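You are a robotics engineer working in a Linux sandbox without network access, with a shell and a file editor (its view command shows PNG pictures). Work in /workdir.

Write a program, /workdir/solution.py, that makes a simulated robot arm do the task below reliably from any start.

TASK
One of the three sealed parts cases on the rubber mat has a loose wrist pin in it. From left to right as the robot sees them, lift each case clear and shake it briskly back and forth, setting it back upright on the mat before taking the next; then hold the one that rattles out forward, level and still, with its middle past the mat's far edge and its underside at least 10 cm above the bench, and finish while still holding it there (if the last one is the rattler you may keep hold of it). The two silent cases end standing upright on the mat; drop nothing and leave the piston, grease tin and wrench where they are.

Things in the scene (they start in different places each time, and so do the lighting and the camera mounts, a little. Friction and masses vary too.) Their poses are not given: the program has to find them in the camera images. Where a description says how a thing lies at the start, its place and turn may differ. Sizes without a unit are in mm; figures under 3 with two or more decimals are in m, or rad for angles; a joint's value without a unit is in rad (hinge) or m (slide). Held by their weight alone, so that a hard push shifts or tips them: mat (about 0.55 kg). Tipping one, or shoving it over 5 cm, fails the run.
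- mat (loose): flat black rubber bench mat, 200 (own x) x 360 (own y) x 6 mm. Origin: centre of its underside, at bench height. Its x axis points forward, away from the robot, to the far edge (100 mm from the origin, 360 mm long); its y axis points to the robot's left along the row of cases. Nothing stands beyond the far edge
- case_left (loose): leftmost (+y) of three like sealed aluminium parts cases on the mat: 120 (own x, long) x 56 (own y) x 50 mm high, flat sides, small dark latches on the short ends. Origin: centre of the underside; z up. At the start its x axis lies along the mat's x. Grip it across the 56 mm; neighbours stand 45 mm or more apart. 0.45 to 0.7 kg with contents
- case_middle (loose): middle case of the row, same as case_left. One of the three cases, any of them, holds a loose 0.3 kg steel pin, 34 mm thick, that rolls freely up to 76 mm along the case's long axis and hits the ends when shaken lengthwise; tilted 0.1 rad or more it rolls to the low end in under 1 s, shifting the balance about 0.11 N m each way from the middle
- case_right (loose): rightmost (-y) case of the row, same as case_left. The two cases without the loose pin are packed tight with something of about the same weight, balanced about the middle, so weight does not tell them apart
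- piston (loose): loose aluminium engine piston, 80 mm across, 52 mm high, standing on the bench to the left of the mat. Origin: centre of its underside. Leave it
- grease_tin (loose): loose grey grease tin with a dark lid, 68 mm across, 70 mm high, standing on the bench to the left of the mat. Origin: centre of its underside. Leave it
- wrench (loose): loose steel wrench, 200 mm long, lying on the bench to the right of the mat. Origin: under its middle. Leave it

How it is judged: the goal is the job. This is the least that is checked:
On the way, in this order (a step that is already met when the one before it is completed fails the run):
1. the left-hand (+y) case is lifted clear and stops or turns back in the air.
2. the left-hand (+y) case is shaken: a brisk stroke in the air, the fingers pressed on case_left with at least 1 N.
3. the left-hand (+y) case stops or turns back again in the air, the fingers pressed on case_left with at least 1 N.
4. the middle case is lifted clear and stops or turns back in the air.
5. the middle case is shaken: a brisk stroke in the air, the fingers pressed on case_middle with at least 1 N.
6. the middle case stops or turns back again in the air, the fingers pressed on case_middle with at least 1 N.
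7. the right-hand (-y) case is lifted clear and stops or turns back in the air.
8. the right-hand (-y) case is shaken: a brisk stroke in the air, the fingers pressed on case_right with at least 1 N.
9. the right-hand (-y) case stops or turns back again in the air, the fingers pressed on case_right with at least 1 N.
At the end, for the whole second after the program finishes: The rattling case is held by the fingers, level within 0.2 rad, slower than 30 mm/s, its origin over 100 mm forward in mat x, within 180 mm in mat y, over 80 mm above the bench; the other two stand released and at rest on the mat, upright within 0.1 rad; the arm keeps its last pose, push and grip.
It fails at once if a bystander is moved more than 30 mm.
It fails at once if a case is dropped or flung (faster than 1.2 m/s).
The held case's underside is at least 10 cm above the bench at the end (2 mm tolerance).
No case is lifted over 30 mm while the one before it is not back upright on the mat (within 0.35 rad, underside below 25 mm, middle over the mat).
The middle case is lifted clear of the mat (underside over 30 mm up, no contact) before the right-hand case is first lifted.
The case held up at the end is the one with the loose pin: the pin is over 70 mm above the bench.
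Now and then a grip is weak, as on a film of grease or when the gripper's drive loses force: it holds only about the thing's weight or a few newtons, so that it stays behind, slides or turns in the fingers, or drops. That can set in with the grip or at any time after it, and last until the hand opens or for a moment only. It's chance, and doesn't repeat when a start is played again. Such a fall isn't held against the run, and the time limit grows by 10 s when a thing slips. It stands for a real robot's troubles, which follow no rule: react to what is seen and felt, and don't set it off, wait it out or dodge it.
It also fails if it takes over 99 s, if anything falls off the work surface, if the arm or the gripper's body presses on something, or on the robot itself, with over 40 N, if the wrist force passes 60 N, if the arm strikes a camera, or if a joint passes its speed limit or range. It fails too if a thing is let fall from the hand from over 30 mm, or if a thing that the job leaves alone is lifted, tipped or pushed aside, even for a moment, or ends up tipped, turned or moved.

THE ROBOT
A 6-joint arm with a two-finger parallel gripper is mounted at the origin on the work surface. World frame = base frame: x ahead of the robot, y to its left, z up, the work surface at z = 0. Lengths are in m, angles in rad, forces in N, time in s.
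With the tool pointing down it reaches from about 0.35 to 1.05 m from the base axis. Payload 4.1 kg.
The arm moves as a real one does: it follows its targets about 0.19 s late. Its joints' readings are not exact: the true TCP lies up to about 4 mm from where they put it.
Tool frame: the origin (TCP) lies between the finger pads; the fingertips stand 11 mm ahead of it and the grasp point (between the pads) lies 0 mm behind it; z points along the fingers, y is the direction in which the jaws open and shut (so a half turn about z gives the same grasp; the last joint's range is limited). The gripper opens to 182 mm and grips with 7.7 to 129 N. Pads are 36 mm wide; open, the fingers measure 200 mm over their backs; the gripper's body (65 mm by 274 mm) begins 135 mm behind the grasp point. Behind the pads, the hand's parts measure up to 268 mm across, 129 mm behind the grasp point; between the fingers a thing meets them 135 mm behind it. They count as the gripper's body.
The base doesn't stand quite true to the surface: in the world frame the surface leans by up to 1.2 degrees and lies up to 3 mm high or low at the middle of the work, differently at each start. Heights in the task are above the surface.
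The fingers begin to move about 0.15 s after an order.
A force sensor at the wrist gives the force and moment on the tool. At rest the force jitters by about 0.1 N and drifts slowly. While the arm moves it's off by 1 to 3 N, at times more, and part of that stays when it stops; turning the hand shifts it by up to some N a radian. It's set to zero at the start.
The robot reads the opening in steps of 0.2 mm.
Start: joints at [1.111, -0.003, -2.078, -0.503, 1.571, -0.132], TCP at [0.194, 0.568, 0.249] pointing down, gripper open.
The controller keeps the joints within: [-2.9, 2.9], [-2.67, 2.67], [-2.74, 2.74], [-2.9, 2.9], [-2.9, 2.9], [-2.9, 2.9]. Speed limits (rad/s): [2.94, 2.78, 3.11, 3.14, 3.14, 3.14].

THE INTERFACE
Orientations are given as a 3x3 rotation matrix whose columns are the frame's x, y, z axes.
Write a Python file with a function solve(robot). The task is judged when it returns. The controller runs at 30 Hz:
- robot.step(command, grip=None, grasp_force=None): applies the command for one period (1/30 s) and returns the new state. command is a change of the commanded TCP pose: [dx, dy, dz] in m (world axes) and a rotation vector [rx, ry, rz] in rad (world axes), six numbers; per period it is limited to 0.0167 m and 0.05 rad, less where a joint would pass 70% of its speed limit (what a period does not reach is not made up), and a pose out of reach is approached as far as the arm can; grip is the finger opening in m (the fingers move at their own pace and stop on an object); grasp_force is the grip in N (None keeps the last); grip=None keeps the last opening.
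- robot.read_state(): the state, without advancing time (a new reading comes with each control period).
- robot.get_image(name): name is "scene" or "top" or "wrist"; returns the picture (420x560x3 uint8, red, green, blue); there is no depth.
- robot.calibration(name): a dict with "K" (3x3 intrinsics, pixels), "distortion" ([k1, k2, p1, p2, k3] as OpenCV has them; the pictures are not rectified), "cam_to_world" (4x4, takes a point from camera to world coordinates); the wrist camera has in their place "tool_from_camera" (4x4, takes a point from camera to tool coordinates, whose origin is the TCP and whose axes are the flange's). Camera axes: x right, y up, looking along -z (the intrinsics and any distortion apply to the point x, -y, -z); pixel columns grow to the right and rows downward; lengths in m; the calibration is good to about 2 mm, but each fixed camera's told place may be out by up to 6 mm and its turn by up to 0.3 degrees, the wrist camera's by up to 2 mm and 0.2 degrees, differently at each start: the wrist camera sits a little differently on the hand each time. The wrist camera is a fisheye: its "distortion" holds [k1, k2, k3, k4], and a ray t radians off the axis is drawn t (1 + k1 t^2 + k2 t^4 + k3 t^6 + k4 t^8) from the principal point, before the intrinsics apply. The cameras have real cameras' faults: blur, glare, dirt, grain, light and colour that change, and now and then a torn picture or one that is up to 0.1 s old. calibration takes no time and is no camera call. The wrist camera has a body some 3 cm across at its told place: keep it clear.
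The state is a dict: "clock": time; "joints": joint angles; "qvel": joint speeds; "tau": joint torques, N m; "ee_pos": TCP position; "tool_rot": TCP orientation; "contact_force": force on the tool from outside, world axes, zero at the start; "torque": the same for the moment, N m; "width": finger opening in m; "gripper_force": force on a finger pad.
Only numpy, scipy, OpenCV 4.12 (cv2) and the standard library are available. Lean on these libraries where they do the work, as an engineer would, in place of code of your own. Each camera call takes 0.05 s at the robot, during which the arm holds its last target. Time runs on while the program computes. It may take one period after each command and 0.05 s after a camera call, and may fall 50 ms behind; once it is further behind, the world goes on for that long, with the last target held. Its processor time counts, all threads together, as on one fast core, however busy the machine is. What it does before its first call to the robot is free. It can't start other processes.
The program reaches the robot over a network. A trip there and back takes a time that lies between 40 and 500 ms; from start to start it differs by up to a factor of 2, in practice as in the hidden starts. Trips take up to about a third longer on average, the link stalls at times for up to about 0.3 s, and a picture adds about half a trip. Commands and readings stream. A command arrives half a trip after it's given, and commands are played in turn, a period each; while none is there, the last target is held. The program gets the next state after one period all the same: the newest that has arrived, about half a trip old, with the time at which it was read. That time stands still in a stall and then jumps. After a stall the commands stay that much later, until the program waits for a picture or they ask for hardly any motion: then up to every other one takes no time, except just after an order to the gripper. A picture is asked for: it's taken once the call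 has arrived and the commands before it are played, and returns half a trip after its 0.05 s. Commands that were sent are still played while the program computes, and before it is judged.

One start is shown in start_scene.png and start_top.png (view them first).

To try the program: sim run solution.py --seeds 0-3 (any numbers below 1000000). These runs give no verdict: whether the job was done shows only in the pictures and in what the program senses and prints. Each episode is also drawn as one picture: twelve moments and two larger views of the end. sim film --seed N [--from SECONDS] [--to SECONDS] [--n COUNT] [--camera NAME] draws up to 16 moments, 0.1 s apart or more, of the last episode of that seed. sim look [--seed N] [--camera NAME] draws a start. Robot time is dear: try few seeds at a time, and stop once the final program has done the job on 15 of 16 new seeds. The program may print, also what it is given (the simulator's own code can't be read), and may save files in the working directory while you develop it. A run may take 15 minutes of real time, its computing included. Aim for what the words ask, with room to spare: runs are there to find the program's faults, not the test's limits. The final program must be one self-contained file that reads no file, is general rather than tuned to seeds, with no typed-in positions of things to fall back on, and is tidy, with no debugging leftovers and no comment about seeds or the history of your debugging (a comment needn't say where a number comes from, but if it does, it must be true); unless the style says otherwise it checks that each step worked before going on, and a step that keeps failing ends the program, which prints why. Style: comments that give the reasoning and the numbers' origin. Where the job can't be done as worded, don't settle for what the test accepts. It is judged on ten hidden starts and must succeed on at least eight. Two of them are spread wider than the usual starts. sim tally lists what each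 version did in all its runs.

View /workdir/start_scene.png

View /workdir/start_top.png

```bash
cd /workdir; ls -la; sim --help; sim run --help; sim look --help; nproc; python3 -c "import cv2,scipy,numpy;print(cv2.__version__,scipy.__version__,numpy.__version__)"
```

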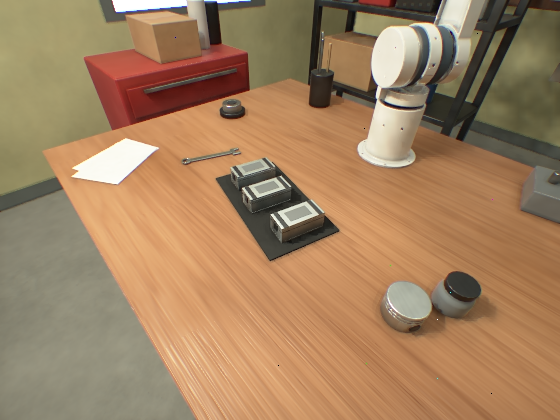

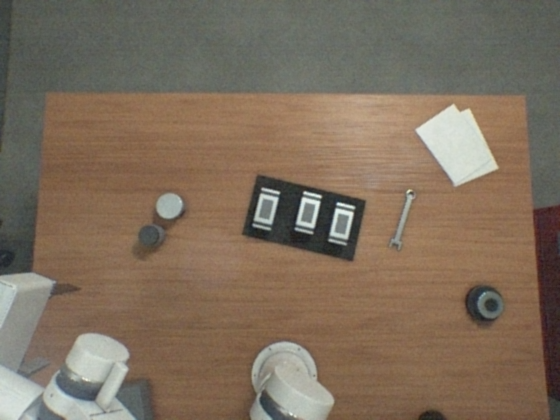

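```text
total 568
drwxr-xr-x  3 agent agent   4096 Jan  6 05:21 .
drwxr-xr-x 23 root  root    4096 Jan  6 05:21 ..
drwxr-xr-x  2 agent agent   4096 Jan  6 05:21 pics
-rw-r--r--  1 agent agent 285484 Jan  1  1970 start_scene.png
-rw-r--r--  1 agent agent 281673 Jan  1  1970 start_top.png
usage: sim [-h] {run,look,film,tally} ...

positional arguments:
  {run,look,film,tally}

options:
  -h, --help            show this help message and exit
usage: sim run [-h] [--seeds SEEDS] [--film] program

positional arguments:
  program

options:
  -h, --help     show this help message and exit
  --seeds SEEDS
  --film
usage: sim look [-h] [--seed SEED] [--camera CAMERA]

options:
  -h, --help       show this help message and exit
  --seed SEED
  --camera CAMERA
4
4.12.0 1.16.1 2.3.5
```

```bash
cd /workdir; for s in 1 2 3 4 5 6; do sim look --seed $s --camera top; done; sim look --seed 1 --camera wrist; sim look --seed 1; ls -la pics; sim tally
```

```text
picture: /workdir/pics/look_1.png
picture: /workdir/pics/look_2.png
picture: /workdir/pics/look_3.png
picture: /workdir/pics/look_4.png
picture: /workdir/pics/look_5.png
picture: /workdir/pics/look_6.png
picture: /workdir/pics/look_7.png
picture: /workdir/pics/look_8.png
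total 2160
drwxr-xr-x 2 agent agent   4096 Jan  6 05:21 .
drwxr-xr-x 3 agent agent   4096 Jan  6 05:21 ..
-rw-r--r-- 1 agent agent 226449 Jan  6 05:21 look_1.png
-rw-r--r-- 1 agent agent 283161 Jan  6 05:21 look_2.png
-rw-r--r-- 1 agent agent 241683 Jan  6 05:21 look_3.png
-rw-r--r-- 1 agent agent 230139 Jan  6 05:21 look_4.png
-rw-r--r-- 1 agent agent 228213 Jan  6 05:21 look_5.png
-rw-r--r-- 1 agent agent 295943 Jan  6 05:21 look_6.png
-rw-r--r-- 1 agent agent 368745 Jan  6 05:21 look_7.png
-rw-r--r-- 1 agent agent 303415 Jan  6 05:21 look_8.png
no runs yet
```

```bash
cd /workdir; python3 -c "
import cv2,numpy as np
im=[cv2.imread(f'pics/look_{i}.png') for i in range(1,9)]
print([i.shape for i in im])
im.append(im[0]*0)
cv2.imwrite('m.png',np.vstack([np.hstack(im[i:i+3]) for i in (0,3,6)]))"
```

View /workdir/m.png

```text
[(420, 560, 3), (420, 560, 3), (420, 560, 3), (420, 560, 3), (420, 560, 3), (420, 560, 3), (420, 560, 3), (420, 560, 3)]
```

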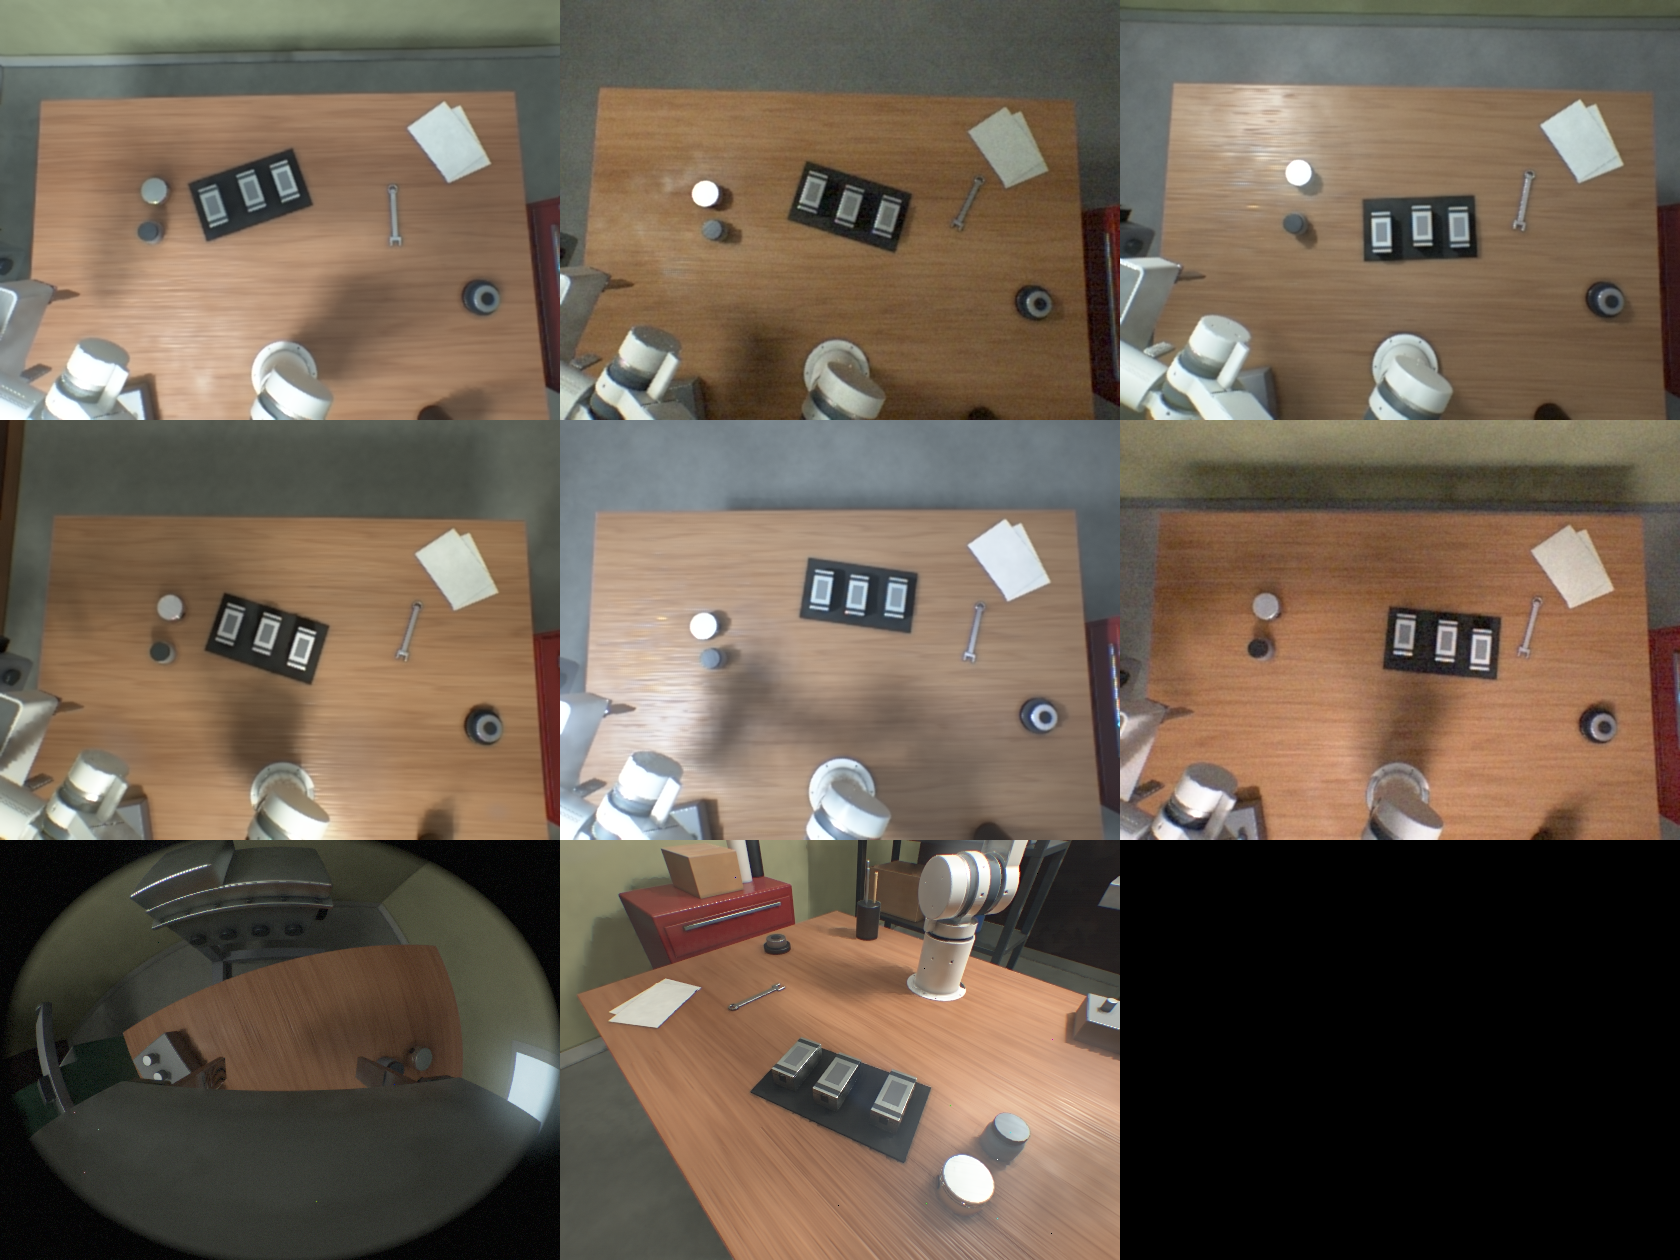

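```bash
cd /workdir; mkdir -p data; cat > probe.py <<'E'
import numpy as np, pickle, time, os
def solve(robot):
    np.set_printoptions(precision=4,suppress=True)
    d={}
    s=robot.read_state(); print(s)
    for n in ("scene","top","wrist"):
        d['cal_'+n]=robot.calibration(n); print(n,d['cal_'+n])
        d[n]=[]
        for k in range(2):
            d[n].append(robot.get_image(n)); print(robot.read_state()['clock'])
    d['s']=s
    pickle.dump(d,open('data/p_%d.pkl'%int(time.time()*10),'wb'))
    for i in range(30):
        s=robot.step([0,0,0.003*(i<10),0,0,0]); print(round(s['clock'],3),s['ee_pos'],s['contact_force'],s['torque'],s['width'])
E
sim run probe.py --seeds 1; ls data pics
```

```text
seed 1: ran (3.88 s)
  peaks (forces smoothed over 0.04 s; joint_speed as a share of its limit): {'wrist_N': 1.18, 'joint_speed': 0.07}
  printed:
    {'clock': 0.0, 'joints': array([ 1.1105, -0.003 , -2.0784, -0.5032,  1.5708, -0.1315]), 'qvel': array([-0.0006,  0.0007, -0.0029, -0.0001,  0.0037,  0.0023]), 'tau': array([ -0.4993, -28.357 ,  37.2945,  -6.4711,  -0.0271,   0.0085]), 'ee_pos': array([0.1935, 0.5675, 0.2488]), 'tool_rot': array([[ 0.3229,  0.9464, -0.0006],
           [ 0.9464, -0.3229, -0.0013],
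           [-0.0014, -0.0002, -1.    ]]), 'contact_force': array([0., 0., 0.]), 'torque': array([0.0148, 0.0099, 0.0056]), 'gripper_force': 0.0, 'width': 0.18216}
    scene {'K': array([[286.9611,   0.    , 279.5   ],
           [  0.    , 286.9611, 209.5   ],
           [  0.    ,   0.    ,   1.    ]]), 'distortion': array([-0.0058,  0.0002,  0.    ,  0.    ,  0.    ]), 'cam_to_world': array([[-0.7089, -0.4681,  0.5276,  0.867 ],
           [ 0.7051, -0.4886,  0.5139,  0.3861],
           [ 0.0173,  0.7363,  0.6765,  0.5037],
           [ 0.    ,  0.    ,  0.    ,  1.    ]])}
    0.1833
    0.4167
    top {'K': array([[374.2433,   0.    , 279.5   ],
           [  0.    , 374.2433, 209.5   ],
           [  0.    ,   0.    ,   1.    ]]), 'distortion': array([-0.05,  0.06,  0.  ,  0.  ,  0.  ]), 'cam_to_world': array([[-0.0201,  0.9948, -0.1003,  0.3853],
           [-0.9998, -0.0202,  0.0004,  0.0129],
           [-0.0016,  0.1003,  0.995 ,  1.1961],
           [ 0.    ,  0.    ,  0.    ,  1.    ]])}
    0.6917
    0.9417
    wrist {'K': array([[189.9567,   0.    , 279.7683],
           [  0.    , 169.0617, 212.7958],
           [  0.    ,   0.    ,   1.    ]]), 'distortion': array([-0.0148, -0.0311,  0.0097, -0.001 ]), 'tool_from_camera': array([[ 0.0014,  0.9804,  0.1972,  0.0702],
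           [ 1.    , -0.0012, -0.0011, -0.0182],
           [-0.0008,  0.1972, -0.9804, -0.2328],
           [ 0.    ,  0.    ,  0.    ,  1.    ]])}
    1.1833
    1.425
    1.458 [0.1935 0.5675 0.2488] [0.1006 0.1606 0.0521] [ 0.009  -0.0031  0.0013] 0.18216
    1.467 [0.1935 0.5675 0.2488] [0.1231 0.1358 0.052 ] [ 0.0047 -0.0079 -0.0111] 0.18216
    1.525 [0.1935 0.5675 0.2488] [ 0.1198 -0.0319 -0.0117] [-0.0118 -0.0151 -0.006 ] 0.18216
    1.558 [0.1935 0.5675 0.2488] [-0.2752 -0.1034  0.0599] [ 0.0102 -0.0002  0.0049] 0.18216
    1.592 [0.1935 0.5675 0.2488] [-0.1269  0.0715  0.2168] [-0.0094  0.0005 -0.0129] 0.18216
    1.625 [0.1935 0.5675 0.2488] [-0.0422 -0.0578  0.1602] [0.0067 0.0172 0.0119] 0.18216
    1.658 [0.1935 0.5675 0.2488] [ 0.2101 -0.1104 -0.259 ] [-0.0057 -0.0095 -0.003 ] 0.18216
    1.692 [0.1935 0.5675 0.2488] [-0.1751 -0.196  -0.29  ] [-0.018  -0.0024 -0.0053] 0.18216
    1.725 [0.1935 0.5675 0.249 ] [ 0.1238  0.0587 -0.1013] [ 0.0186 -0.0399 -0.0022] 0.18216
    1.767 [0.1933 0.5671 0.2497] [-0.0554  0.0581 -1.1588] [-0.0247 -0.006  -0.0193] 0.18216
    1.792 [0.1932 0.5669 0.2507] [-0.5782  0.2245 -1.2936] [-0.006   0.037   0.0116] 0.18216
    1.825 [0.1932 0.5669 0.2529] [-0.0973  0.2913 -0.9101] [-0.0056  0.0267  0.0032] 0.18216
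    1.858 [0.1933 0.5671 0.2557] [-0.05    0.2805 -0.0271] [-0.0092  0.012   0.0262] 0.18216
    1.883 [0.1934 0.5673 0.2581] [-0.3114  0.4454 -0.049 ] [0.0025 0.0038 0.0231] 0.18216
    1.925 [0.1936 0.5677 0.2625] [ 0.3549 -0.0898 -0.0154] [ 0.0056 -0.0021 -0.0079] 0.18216
    1.958 [0.1938 0.568  0.2661] [ 0.1348 -0.0586 -0.1219] [ 0.01    0.0014 -0.0013] 0.18216
    1.992 [0.1939 0.5683 0.2696] [-0.0935  0.2254  0.1753] [ 0.007  -0.0047 -0.0236] 0.18216
    2.025 [0.1941 0.5686 0.2729] [-0.1025  0.0395  0.5123] [-0.0102 -0.0163 -0.007 ] 0.18216
    2.067 [0.1942 0.5689 0.2762] [-0.209   0.3361  0.9407] [-0.0153  0.0038 -0.0028] 0.18216
    2.092 [0.1943 0.569  0.2776] [0.2359 0.2213 0.7641] [0.0017 0.0102 0.0052] 0.18216
    2.125 [0.1943 0.569  0.2789] [0.0921 0.2214 0.9003] [-0.0027 -0.0068  0.0031] 0.18216
    2.158 [0.1942 0.5689 0.2795] [0.1268 0.0523 0.3251] [ 0.0057 -0.0142  0.0029] 0.18216
    2.192 [0.1941 0.5686 0.2796] [0.0378 0.247  0.2945] [-0.0154  0.0027  0.0002] 0.18216
    2.217 [0.194  0.5684 0.2796] [ 0.0449 -0.1946 -0.0952] [-0.0176 -0.0069 -0.0338] 0.18216
    2.267 [0.1938 0.568  0.2793] [ 0.1873 -0.0837 -0.1056] [-0.0189  0.011  -0.0011] 0.18216
    2.3 [0.1937 0.5679 0.2792] [ 0.3627  0.2535 -0.3031] [ 0.0008  0.0132 -0.0167] 0.18216
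    2.325 [0.1937 0.5678 0.2791] [ 0.0564  0.0364 -0.1831] [-0.0174  0.0097 -0.0161] 0.18216
    2.342 [0.1936 0.5677 0.279 ] [-0.2176  0.1811 -0.1533] [-0.0032  0.02    0.0058] 0.18216
    2.392 [0.1936 0.5676 0.279 ] [-0.0102  0.0461 -0.0834] [ 0.0041 -0.0071 -0.0093] 0.18216
    2.433 [0.1936 0.5676 0.2789] [-0.1662  0.1171 -0.1718] [0.0004 0.0059 0.0294] 0.18216
seed 1 drawn, picture: /workdir/pics/film_1_1.png
1 run
data:
p_17992129368.pkl

pics:
film_1_1.png
look_1.png
look_2.png
look_3.png
look_4.png
look_5.png
look_6.png
look_7.png
look_8.png
```

```bash
cd /workdir; cat > t1.py <<'E'
import pickle,glob,cv2,numpy as np
d=pickle.load(open(glob.glob('data/p_*')[0],'rb'))
out=[]
for n in ('top','scene'):
    c=d['cal_'+n]; T=np.linalg.inv(c['cam_to_world'])
    xs=0.72-np.arange(400)*.001; ys=0.36-np.arange(500)*.001
    X,Y=np.meshgrid(xs,ys,indexing='ij'); P=np.stack([X,Y,0*X+.056],-1).reshape(-1,3)
    p=(P@T[:3,:3].T+T[:3,3])*[1,-1,-1]
    uv=cv2.projectPoints(p,np.zeros(3),np.zeros(3),c['K'],c['distortion'])[0].reshape(400,500,2).astype('f4')
    out.append(cv2.remap(d[n][0],uv,None,cv2.INTER_CUBIC))
cv2.imwrite('m.png',cv2.resize(np.hstack(out)[...,::-1],None,fx=1.6,fy=1.6))
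E
python3 t1.py
```

View /workdir/m.png

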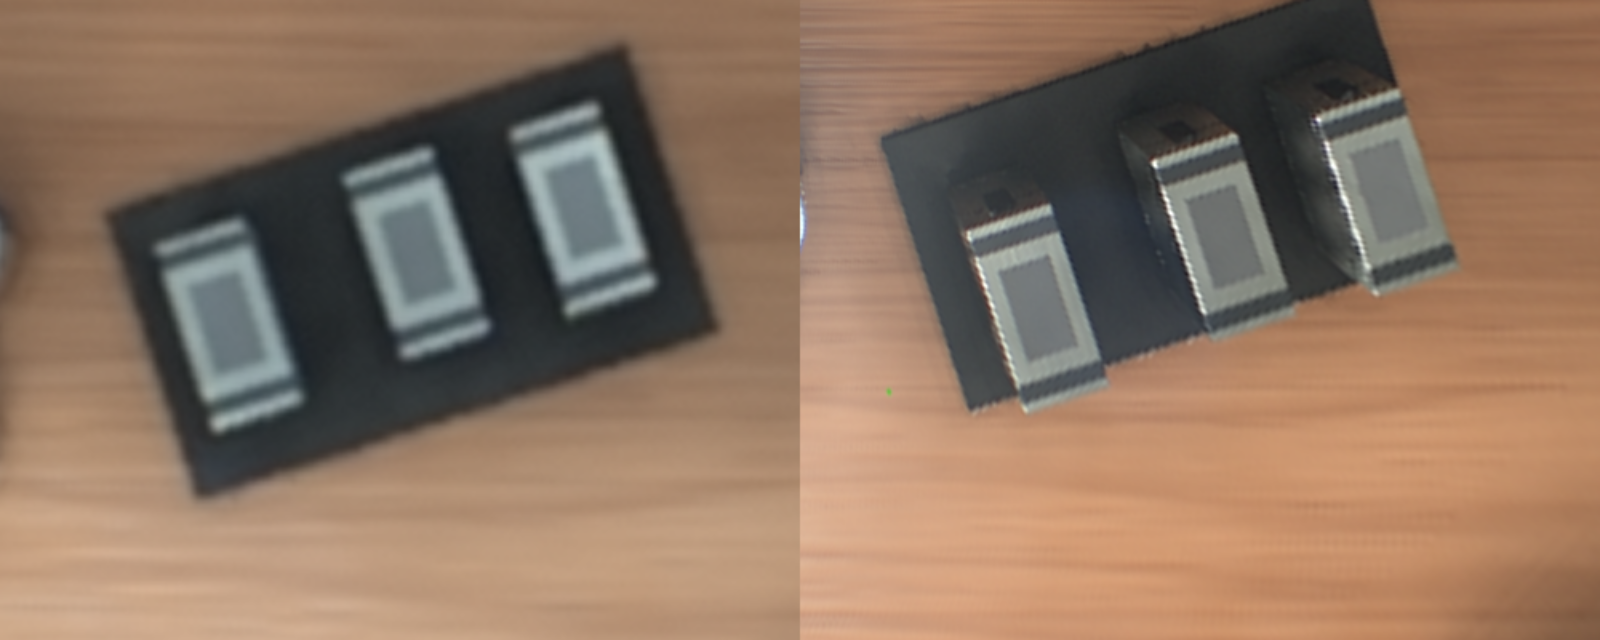

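```bash
cd /workdir; cat > probe2.py <<'E'
import numpy as np, pickle, time, cv2
from scipy.spatial.transform import Rotation as Rot
def rz(a): return Rot.from_rotvec([0,0,a]).as_matrix()
DOWN=np.diag([1.,-1,-1])
def lid(x,y):
    x=np.abs(x);y=np.abs(y)
    v=np.where((x<.06)&(y<.028),1.,0.1)
    v=np.where((x<.031)&(y<.016),.6,v)
    return np.where((x>.042)&(x<.053)&(y<.028),.25,v)
def find(img,c):
    T=np.linalg.inv(c['cam_to_world']); r=.003
    xs=.25+np.arange(200)*r; ys=-.45+np.arange(300)*r
    X,Y=np.meshgrid(xs,ys,indexing='ij'); P=np.stack([X,Y,0*X+.056],-1).reshape(-1,3)
    p=(P@T[:3,:3].T+T[:3,3])*[1,-1,-1]
    uv=cv2.projectPoints(p,np.zeros(3),np.zeros(3),c['K'],c['distortion'])[0].reshape(200,300,2).astype('f4')
    g=cv2.remap(img.min(2),uv,None,cv2.INTER_LINEAR).astype('f4')
    a=np.arange(-25,26)*r; A,B=np.meshgrid(a,a,indexing='ij'); yaws=np.arange(-.7,.7,.03); S=[]
    for w in yaws:
        t=lid(A*np.cos(w)+B*np.sin(w),-A*np.sin(w)+B*np.cos(w)).astype('f4')
        S.append(cv2.matchTemplate(g,cv2.GaussianBlur(t,(0,0),.8)[:,8:-8],cv2.TM_CCOEFF_NORMED))
    S=np.array(S); out=[]
    for k in range(3):
        w,i,j=np.unravel_index(S.argmax(),S.shape); out.append((xs[i+25],ys[j+17],yaws[w],S.max()))
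        S[:,max(0,i-25):i+25,max(0,j-18):j+18]=-1
    return sorted(out,key=lambda o:-o[1])
def solve(robot):
    np.set_printoptions(precision=4,suppress=True)
    d={'log':[],'img':[],'cal':{n:robot.calibration(n) for n in('top','scene','wrist')}}
    s=robot.read_state(); cur=[s['ee_pos'].copy(),s['tool_rot'].copy()]; tag=['']
    def step(p,R,**k):
        s=robot.step(np.r_[p-cur[0],Rot.from_matrix(R@cur[1].T).as_rotvec()],**k); cur[:]=[p.copy(),R.copy()]
        d['log'].append((tag[0],p.copy(),R.copy(),s))
    def wait(t,**k):
        for i in range(int(t*30)): step(*cur,**k)
    def move(p,R,T,**k):
        p0,R0=cur; p=np.array(p); n=int(T*30); rv=Rot.from_matrix(R@R0.T).as_rotvec()
        for i in range(1,n+1):
            u=.5-.5*np.cos(np.pi*i/n); step(p0+u*(p-p0),Rot.from_rotvec(rv*u).as_matrix()@R0,**k)
    def pic(n):
        im=robot.get_image(n); d['img'].append((tag[0],n,im,robot.read_state())); return im
    pic('scene'); cs=find(pic('top'),d['cal']['top']); print(cs)
    for k,(x,y,w,_) in enumerate(cs):
        R=rz(w)@DOWN; ax=R[:,0]
        tag[0]=f'{k}hover'; move([x,y,.16],R,3 if k==0 else 1,grip=.09); wait(.6); pic('wrist')
        move([x,y,.09],R,.7); wait(.5); pic('wrist')
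        tag[0]=f'{k}down'; move([x,y,.032],R,1); wait(.5); pic('wrist')
        if k==0: pic('scene')
        tag[0]=f'{k}close'; wait(1.2,grip=.04,grasp_force=60); pic('wrist')
        tag[0]=f'{k}lift'; p=np.array([x,y,.095]); move(p,R,.8); wait(.8); pic('wrist')
        tag[0]=f'{k}shake'; n=66
        for i in range(1,n+1):
            t=i/30; e=min(1,t/.4,(n/30-t)/.4); e=.5-.5*np.cos(np.pi*e)
            step(p+ax*.045*e*np.sin(2*np.pi*t*3/2.2),R)
        wait(.8)
        for sg in(1,-1):
            tag[0]=f'{k}tilt{sg}'; move(p,R@Rot.from_rotvec([0,sg*.17,0]).as_matrix(),.6); wait(1.6)
        tag[0]=f'{k}level'; move(p,R,.5); wait(.6); pic('wrist')
        tag[0]=f'{k}set'; wait(.1,grasp_force=25); move([x,y,.037],R,.8); move([x,y,.031],R,.8); wait(.6)
        tag[0]=f'{k}open'; wait(.8,grip=.09); move([x,y,.12],R,.8)
    pickle.dump(d,open('data/q_%d.pkl'%int(time.time()*10),'wb'))
E
sim run probe2.py --seeds 1; ls data
```

```text
seed 1: ran (67.49 s, 0.09 s of it while the program computed)
  peaks (forces smoothed over 0.04 s; joint_speed as a share of its limit): {'wrist_N': 27.18, 'joint_speed': 0.47}
  printed:
    [(np.float64(0.517), np.float64(0.21900000000000003), np.float64(0.32000000000000095), np.float32(0.91305876)), (np.float64(0.562), np.float64(0.09900000000000003), np.float64(0.32000000000000095), np.float32(0.9806563)), (np.float64(0.589), np.float64(-0.0030000000000000027), np.float64(0.32000000000000095), np.float32(0.96488714))]
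seed 1 drawn, picture: /workdir/pics/film_2_1.png
1 run
p_17992129368.pkl
q_17992130589.pkl
```

```bash
cd /workdir; cat > t2.py <<'E'
import pickle,glob,cv2,numpy as np
d=pickle.load(open(sorted(glob.glob('data/q_*'))[-1],'rb'))
im=[i[2][...,::-1] for i in d['img'][2:11]]
cv2.imwrite('m.png',np.vstack([np.hstack(im[i:i+3]) for i in (0,3,6)]))
import matplotlib; matplotlib.use('Agg'); import matplotlib.pyplot as plt
L=d['log']; t=np.array([l[3]['clock'] for l in L])
f,a=plt.subplots(6,1,figsize=(20,14),sharex=True)
a[0].plot(t,[l[3]['tool_rot'].T@l[3]['contact_force'] for l in L]);a[0].set_ylim(-10,15)
a[1].plot(t,[l[3]['tool_rot'].T@l[3]['torque'] for l in L]);a[1].set_ylim(-1,1)
a[2].plot(t,[l[3]['ee_pos']-l[1] for l in L]);a[2].set_ylim(-.005,.005)
a[3].plot(t,[l[3]['width'] for l in L]); a[4].plot(t,[l[3]['gripper_force'] for l in L])
a[5].plot(t,[l[3]['ee_pos'][2] for l in L])
for x in a:x.grid()
plt.tight_layout();plt.savefig('p.png',dpi=90)
E
python3 t2.py
```

View /workdir/m.png

View /workdir/pics/film_2_1.png

```text
Traceback (most recent call last):
  File "/workdir/t2.py", line 5, in <module>
    import matplotlib; matplotlib.use('Agg'); import matplotlib.pyplot as plt
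    ^^^^^^^^^^^^^^^^^
ModuleNotFoundError: No module named 'matplotlib'
```

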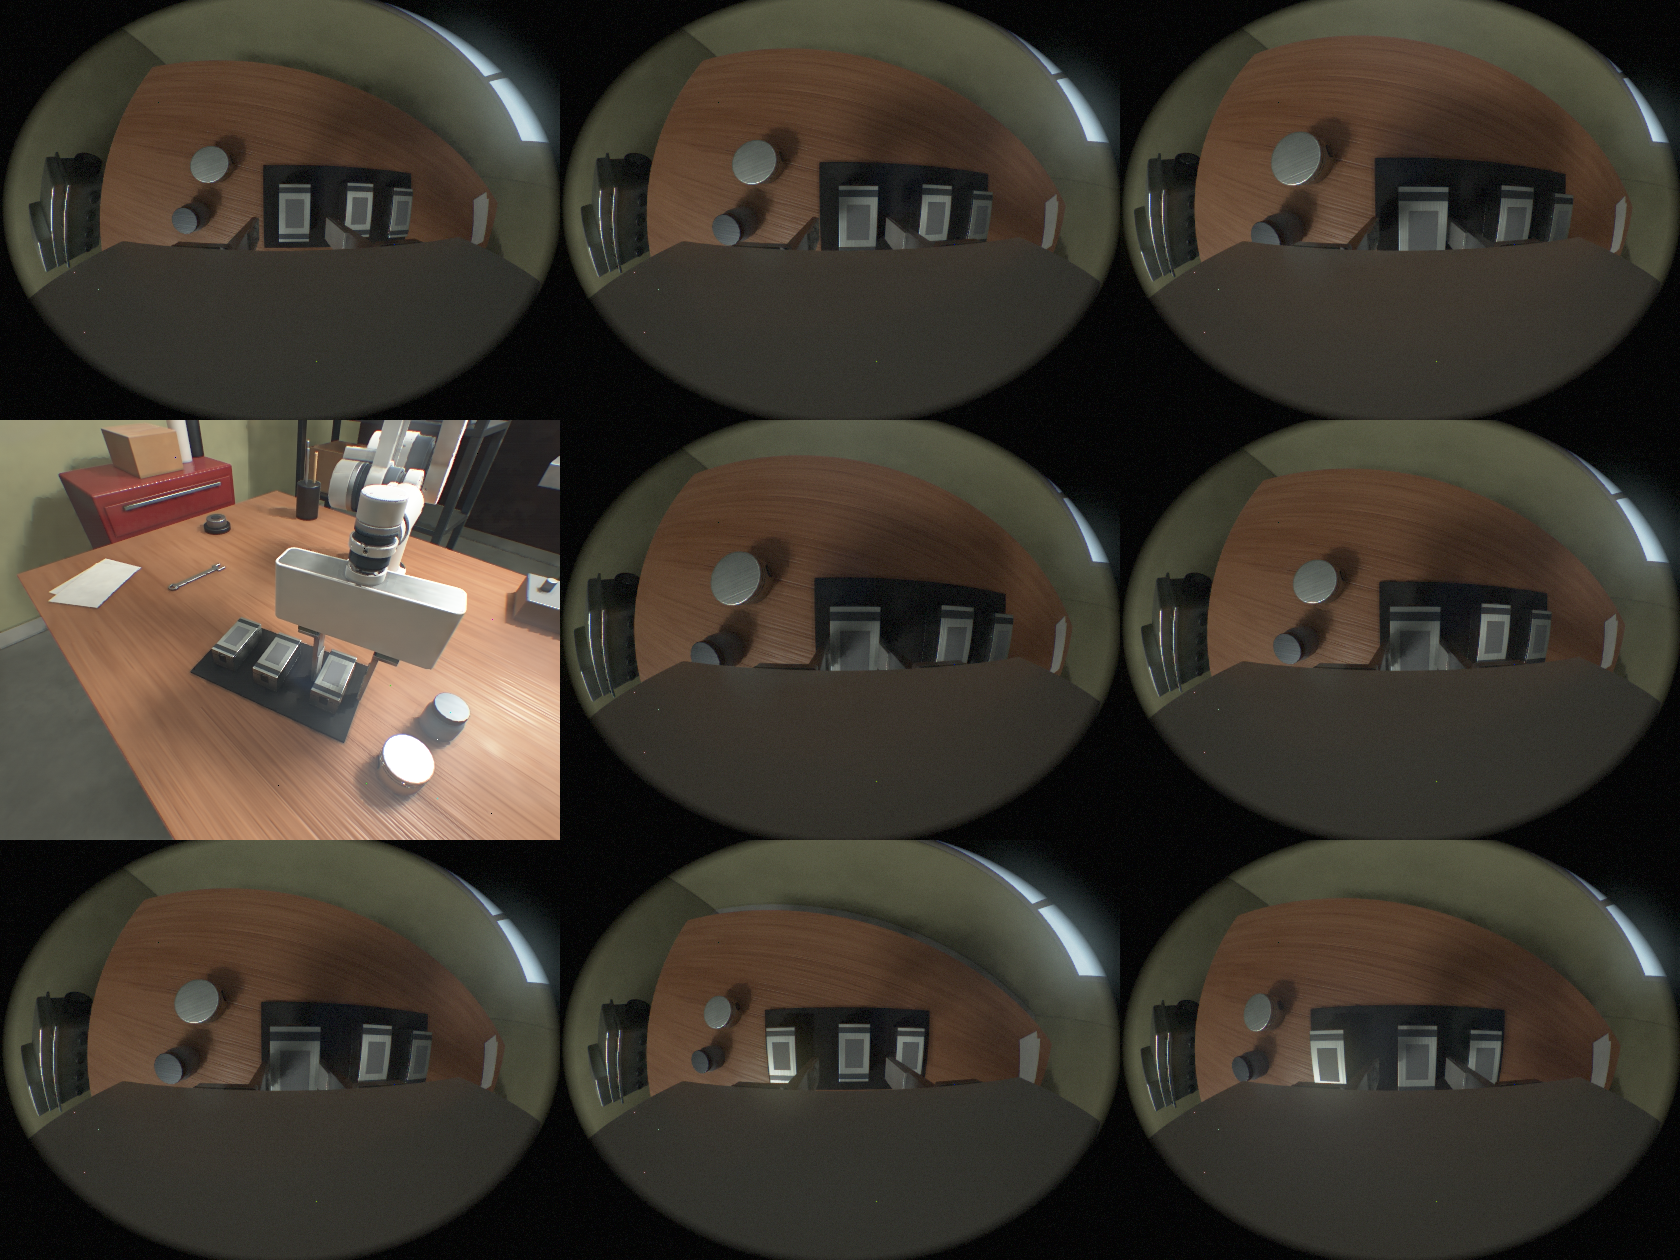

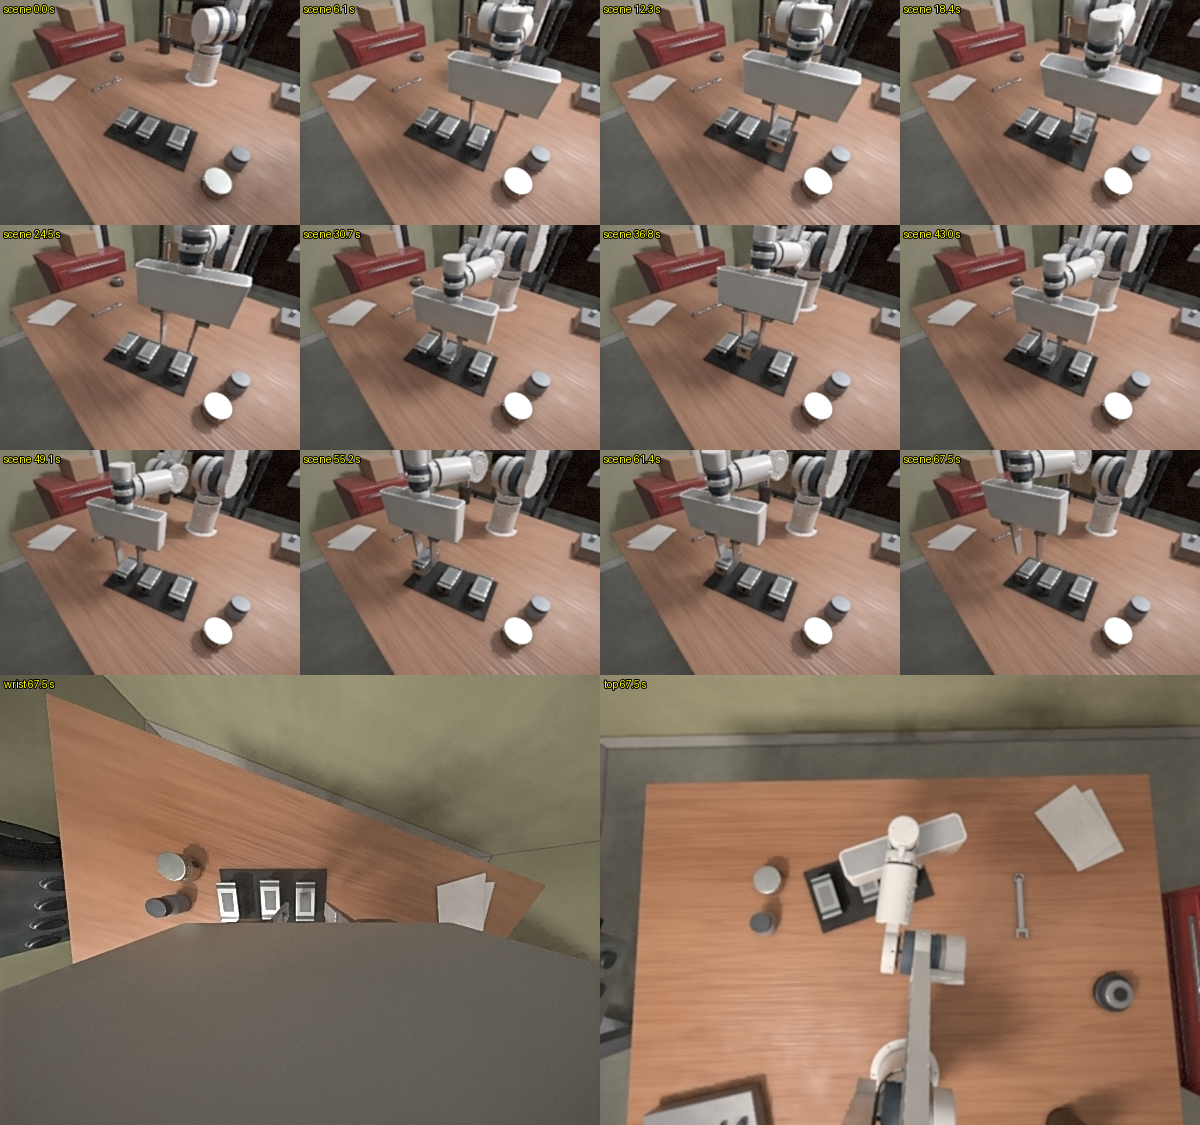

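```bash
cd /workdir; cat > plot.py <<'E'
import cv2,numpy as np
def plot(t,panels,fn,W=1800,H=200):
    out=[]
    for name,y,lim in panels:
        y=np.array(y,float).reshape(len(t),-1); im=np.full((H,W,3),255,'u1')
        lo,hi=lim or (y.min(),y.max())
        X=lambda t_:(t_-t[0])/(t[-1]-t[0])*(W-1)
        for s in range(int(t[0])+1,int(t[-1])+1):
            cv2.line(im,(int(X(s)),0),(int(X(s)),H),(225,)*3)
            if s%2==0: cv2.putText(im,str(s),(int(X(s)),H-3),0,.35,(0,0,0))
        for v in np.linspace(lo,hi,5):
            r=int((hi-v)/(hi-lo)*(H-1)); cv2.line(im,(0,r),(W,r),(200,)*3); cv2.putText(im,'%.3g'%v,(0,r+10),0,.35,(0,0,0))
        for k in range(y.shape[1]):
            cv2.polylines(im,[np.c_[X(t),np.clip((hi-y[:,k])/(hi-lo)*(H-1),-5,H+5)].astype('i4')],False,[(0,0,220),(0,160,0),(220,0,0),(0,0,0)][k],1,cv2.LINE_AA)
        cv2.putText(im,name,(60,14),0,.5,(0,0,0)); im[-1]=0; out.append(im)
    cv2.imwrite(fn,np.vstack(out))
E
cat > t2.py <<'E'
import pickle,glob,cv2,numpy as np
from plot import plot
from scipy.spatial.transform import Rotation as Rot
np.set_printoptions(precision=3,suppress=True)
d=pickle.load(open(sorted(glob.glob('data/q_*'))[-1],'rb'))
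L=d['log']; t=np.array([l[3]['clock'] for l in L]); S=[l[3] for l in L]
plot(t,[('F tool',[s['tool_rot'].T@s['contact_force'] for s in S],(-10,10)),('M tool',[s['tool_rot'].T@s['torque'] for s in S],(-.6,.6)),
('err',[l[3]['ee_pos']-l[1] for l in L],(-.004,.004)),('w',[s['width'] for s in S],(.05,.1)),('gf',[s['gripper_force'] for s in S],None),('z',[s['ee_pos'][2] for s in S],(0.02,.12)),
('v',np.gradient(np.array([s['ee_pos'] for s in S]),axis=0)*30,(-.6,.6))],'p.png')
for tag in dict.fromkeys(l[0] for l in L):
    s=[l[3] for l in L if l[0]==tag][-8:]
    print(tag,np.mean([x['contact_force'] for x in s],0),np.mean([x['tool_rot'].T@x['contact_force'] for x in s],0),np.mean([x['tool_rot'].T@x['torque'] for x in s],0),s[-1]['width'],s[-1]['gripper_force'])
c=d['cal']['wrist']; out=[]
cs=[(.517,.219),(.562,.099),(.589,-.003)]
for tag,n,im,s in d['img']:
    if n!='wrist' : continue
    T=np.eye(4);T[:3,:3]=s['tool_rot'];T[:3,3]=s['ee_pos'];Ti=np.linalg.inv(T@c['tool_from_camera'])
    X,Y=np.meshgrid(.08-np.arange(320)*.0005,-.05+np.arange(200)*.0005,indexing='ij')
    z=s['ee_pos'][2]-.056 if tag[1:] in('hover','down') else -.024
    P=np.stack([X,Y,0*X+z],-1).reshape(-1,3); Ti=np.linalg.inv(c['tool_from_camera'])
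    p=(P@Ti[:3,:3].T+Ti[:3,3])*[1,-1,-1]
    uv=cv2.fisheye.projectPoints(p[None],np.zeros(3),np.zeros(3),c['K'],c['distortion'])[0].reshape(320,200,2).astype('f4')
    out.append(cv2.remap(im,uv,None,cv2.INTER_CUBIC))
cv2.imwrite('m.png',cv2.resize(np.clip(np.vstack([np.hstack(out[i:i+6]) for i in(0,6,12)])*1.6,0,255).astype('u1')[...,::-1],None,fx=1.25,fy=1.25))
E
python3 t2.py
```

View /workdir/p.png

View /workdir/m.png

```text
0hover [-0.628 -0.142 -0.342] [-0.641 -0.063  0.34 ] [ 0.001 -0.016  0.003] 0.089936 0.0
0down [-0.653 -0.068 -0.028] [-0.641 -0.141  0.028] [-0.003 -0.003  0.003] 0.089936 0.0
0close [-0.067  1.012  0.428] [ 0.255 -0.981 -0.429] [0.323 0.259 0.033] 0.055792 59.969499707221985
0lift [-0.67  -0.003 -5.945] [-0.635 -0.213  5.945] [ 0.015 -0.069 -0.001] 0.055792 59.96183395385742
0shake [-0.678 -0.061 -5.86 ] [-0.685 -0.151  5.858] [ 0.006 -0.119 -0.003] 0.055792 59.96167302131653
0tilt1 [-0.947 -0.038 -5.936] [-1.905 -0.263  5.695] [ 0.005 -0.514 -0.   ] 0.055792 59.96176064014435
0tilt-1 [-0.566 -0.017 -5.647] [ 0.411 -0.163  5.658] [0.014 0.427 0.001] 0.055792 59.959877729415894
0level [-0.697 -0.113 -5.781] [-0.667 -0.144  5.783] [ 0.039 -0.121  0.002] 0.055792 59.95935916900635
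0set [-16.081  -4.287  21.407] [-16.531  -0.979 -21.471] [ 0.209 -4.705  0.02 ] 0.055968 24.969576001167297
0open [-0.754 -0.412 -0.342] [-0.842  0.154  0.35 ] [ 0.005 -0.005  0.001] 0.089936 0.0
1hover [-0.859 -0.238 -0.128] [-0.891 -0.045  0.125] [-0.002 -0.019 -0.005] 0.089936 0.0
1down [-0.526 -0.257  0.026] [-0.58   0.078 -0.026] [ 0.003 -0.009  0.001] 0.089936 0.0
1close [-1.073  2.396  2.472] [-0.262 -2.608 -2.477] [ 0.877  0.059 -0.025] 0.055792 59.98198628425598
1lift [-0.85  -0.03  -5.652] [-0.815 -0.235  5.653] [ 0.009 -0.041 -0.   ] 0.055792 59.96678709983826
1shake [-0.686 -0.105 -5.499] [-0.707 -0.12   5.496] [ 0.002 -0.035 -0.002] 0.055792 59.96655285358429
1tilt1 [-0.685 -0.092 -5.501] [-1.604 -0.128  5.306] [ 0.005 -0.616  0.002] 0.055792 59.96780455112457
1tilt-1 [-0.644 -0.154 -5.416] [ 0.257 -0.057  5.45 ] [0.003 0.523 0.01 ] 0.055792 59.96720016002655
1level [-0.794 -0.086 -5.79 ] [-0.706 -0.202  5.801] [ 0.045 -0.021  0.001] 0.055792 59.967241287231445
1set [-14.444  -0.406  18.673] [-13.763  -4.157 -18.729] [ 0.887 -3.909  0.042] 0.055968 24.965557157993317
1open [-0.492 -0.271 -0.68 ] [-0.545  0.105  0.685] [-0.008  0.002  0.002] 0.089936 0.0
2hover [-0.626  0.037 -0.085] [-0.583 -0.232  0.084] [ 0.004 -0.014  0.004] 0.089936 0.0
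2down [-0.646 -0.245  0.13 ] [-0.69   0.029 -0.131] [-0.001  0.003  0.003] 0.089936 0.0
2close [-1.692  0.656  1.952] [-1.396 -1.155 -1.955] [ 0.358 -0.259 -0.009] 0.055792 59.992514848709106
2lift [-0.783 -0.012 -5.737] [-0.748 -0.227  5.737] [-0.001 -0.046  0.006] 0.055792 59.990835785865784
2shake [-0.803 -0.254 -5.667] [-0.866 -0.012  5.664] [-0.017 -0.064 -0.   ] 0.055792 59.99081611633301
2tilt1 [-0.687  0.043 -5.561] [-1.576 -0.258  5.371] [ 0.006 -0.623 -0.   ] 0.055792 59.99057114124298
2tilt-1 [-0.703 -0.128 -5.646] [ 0.248 -0.101  5.685] [0.004 0.525 0.002] 0.055792 59.99070346355438
2level [-0.583 -0.181 -5.501] [-0.574 -0.031  5.505] [ 0.016 -0.019  0.001] 0.055792 59.990683794021606
2set [-15.617   1.422  20.728] [-14.294  -6.259 -20.786] [ 2.174 -4.12  -0.06 ] 0.055968 25.01537650823593
2open [-0.825 -0.368 -0.278] [-0.897  0.091  0.284] [-0.004 -0.007  0.004] 0.089936 0.0
```

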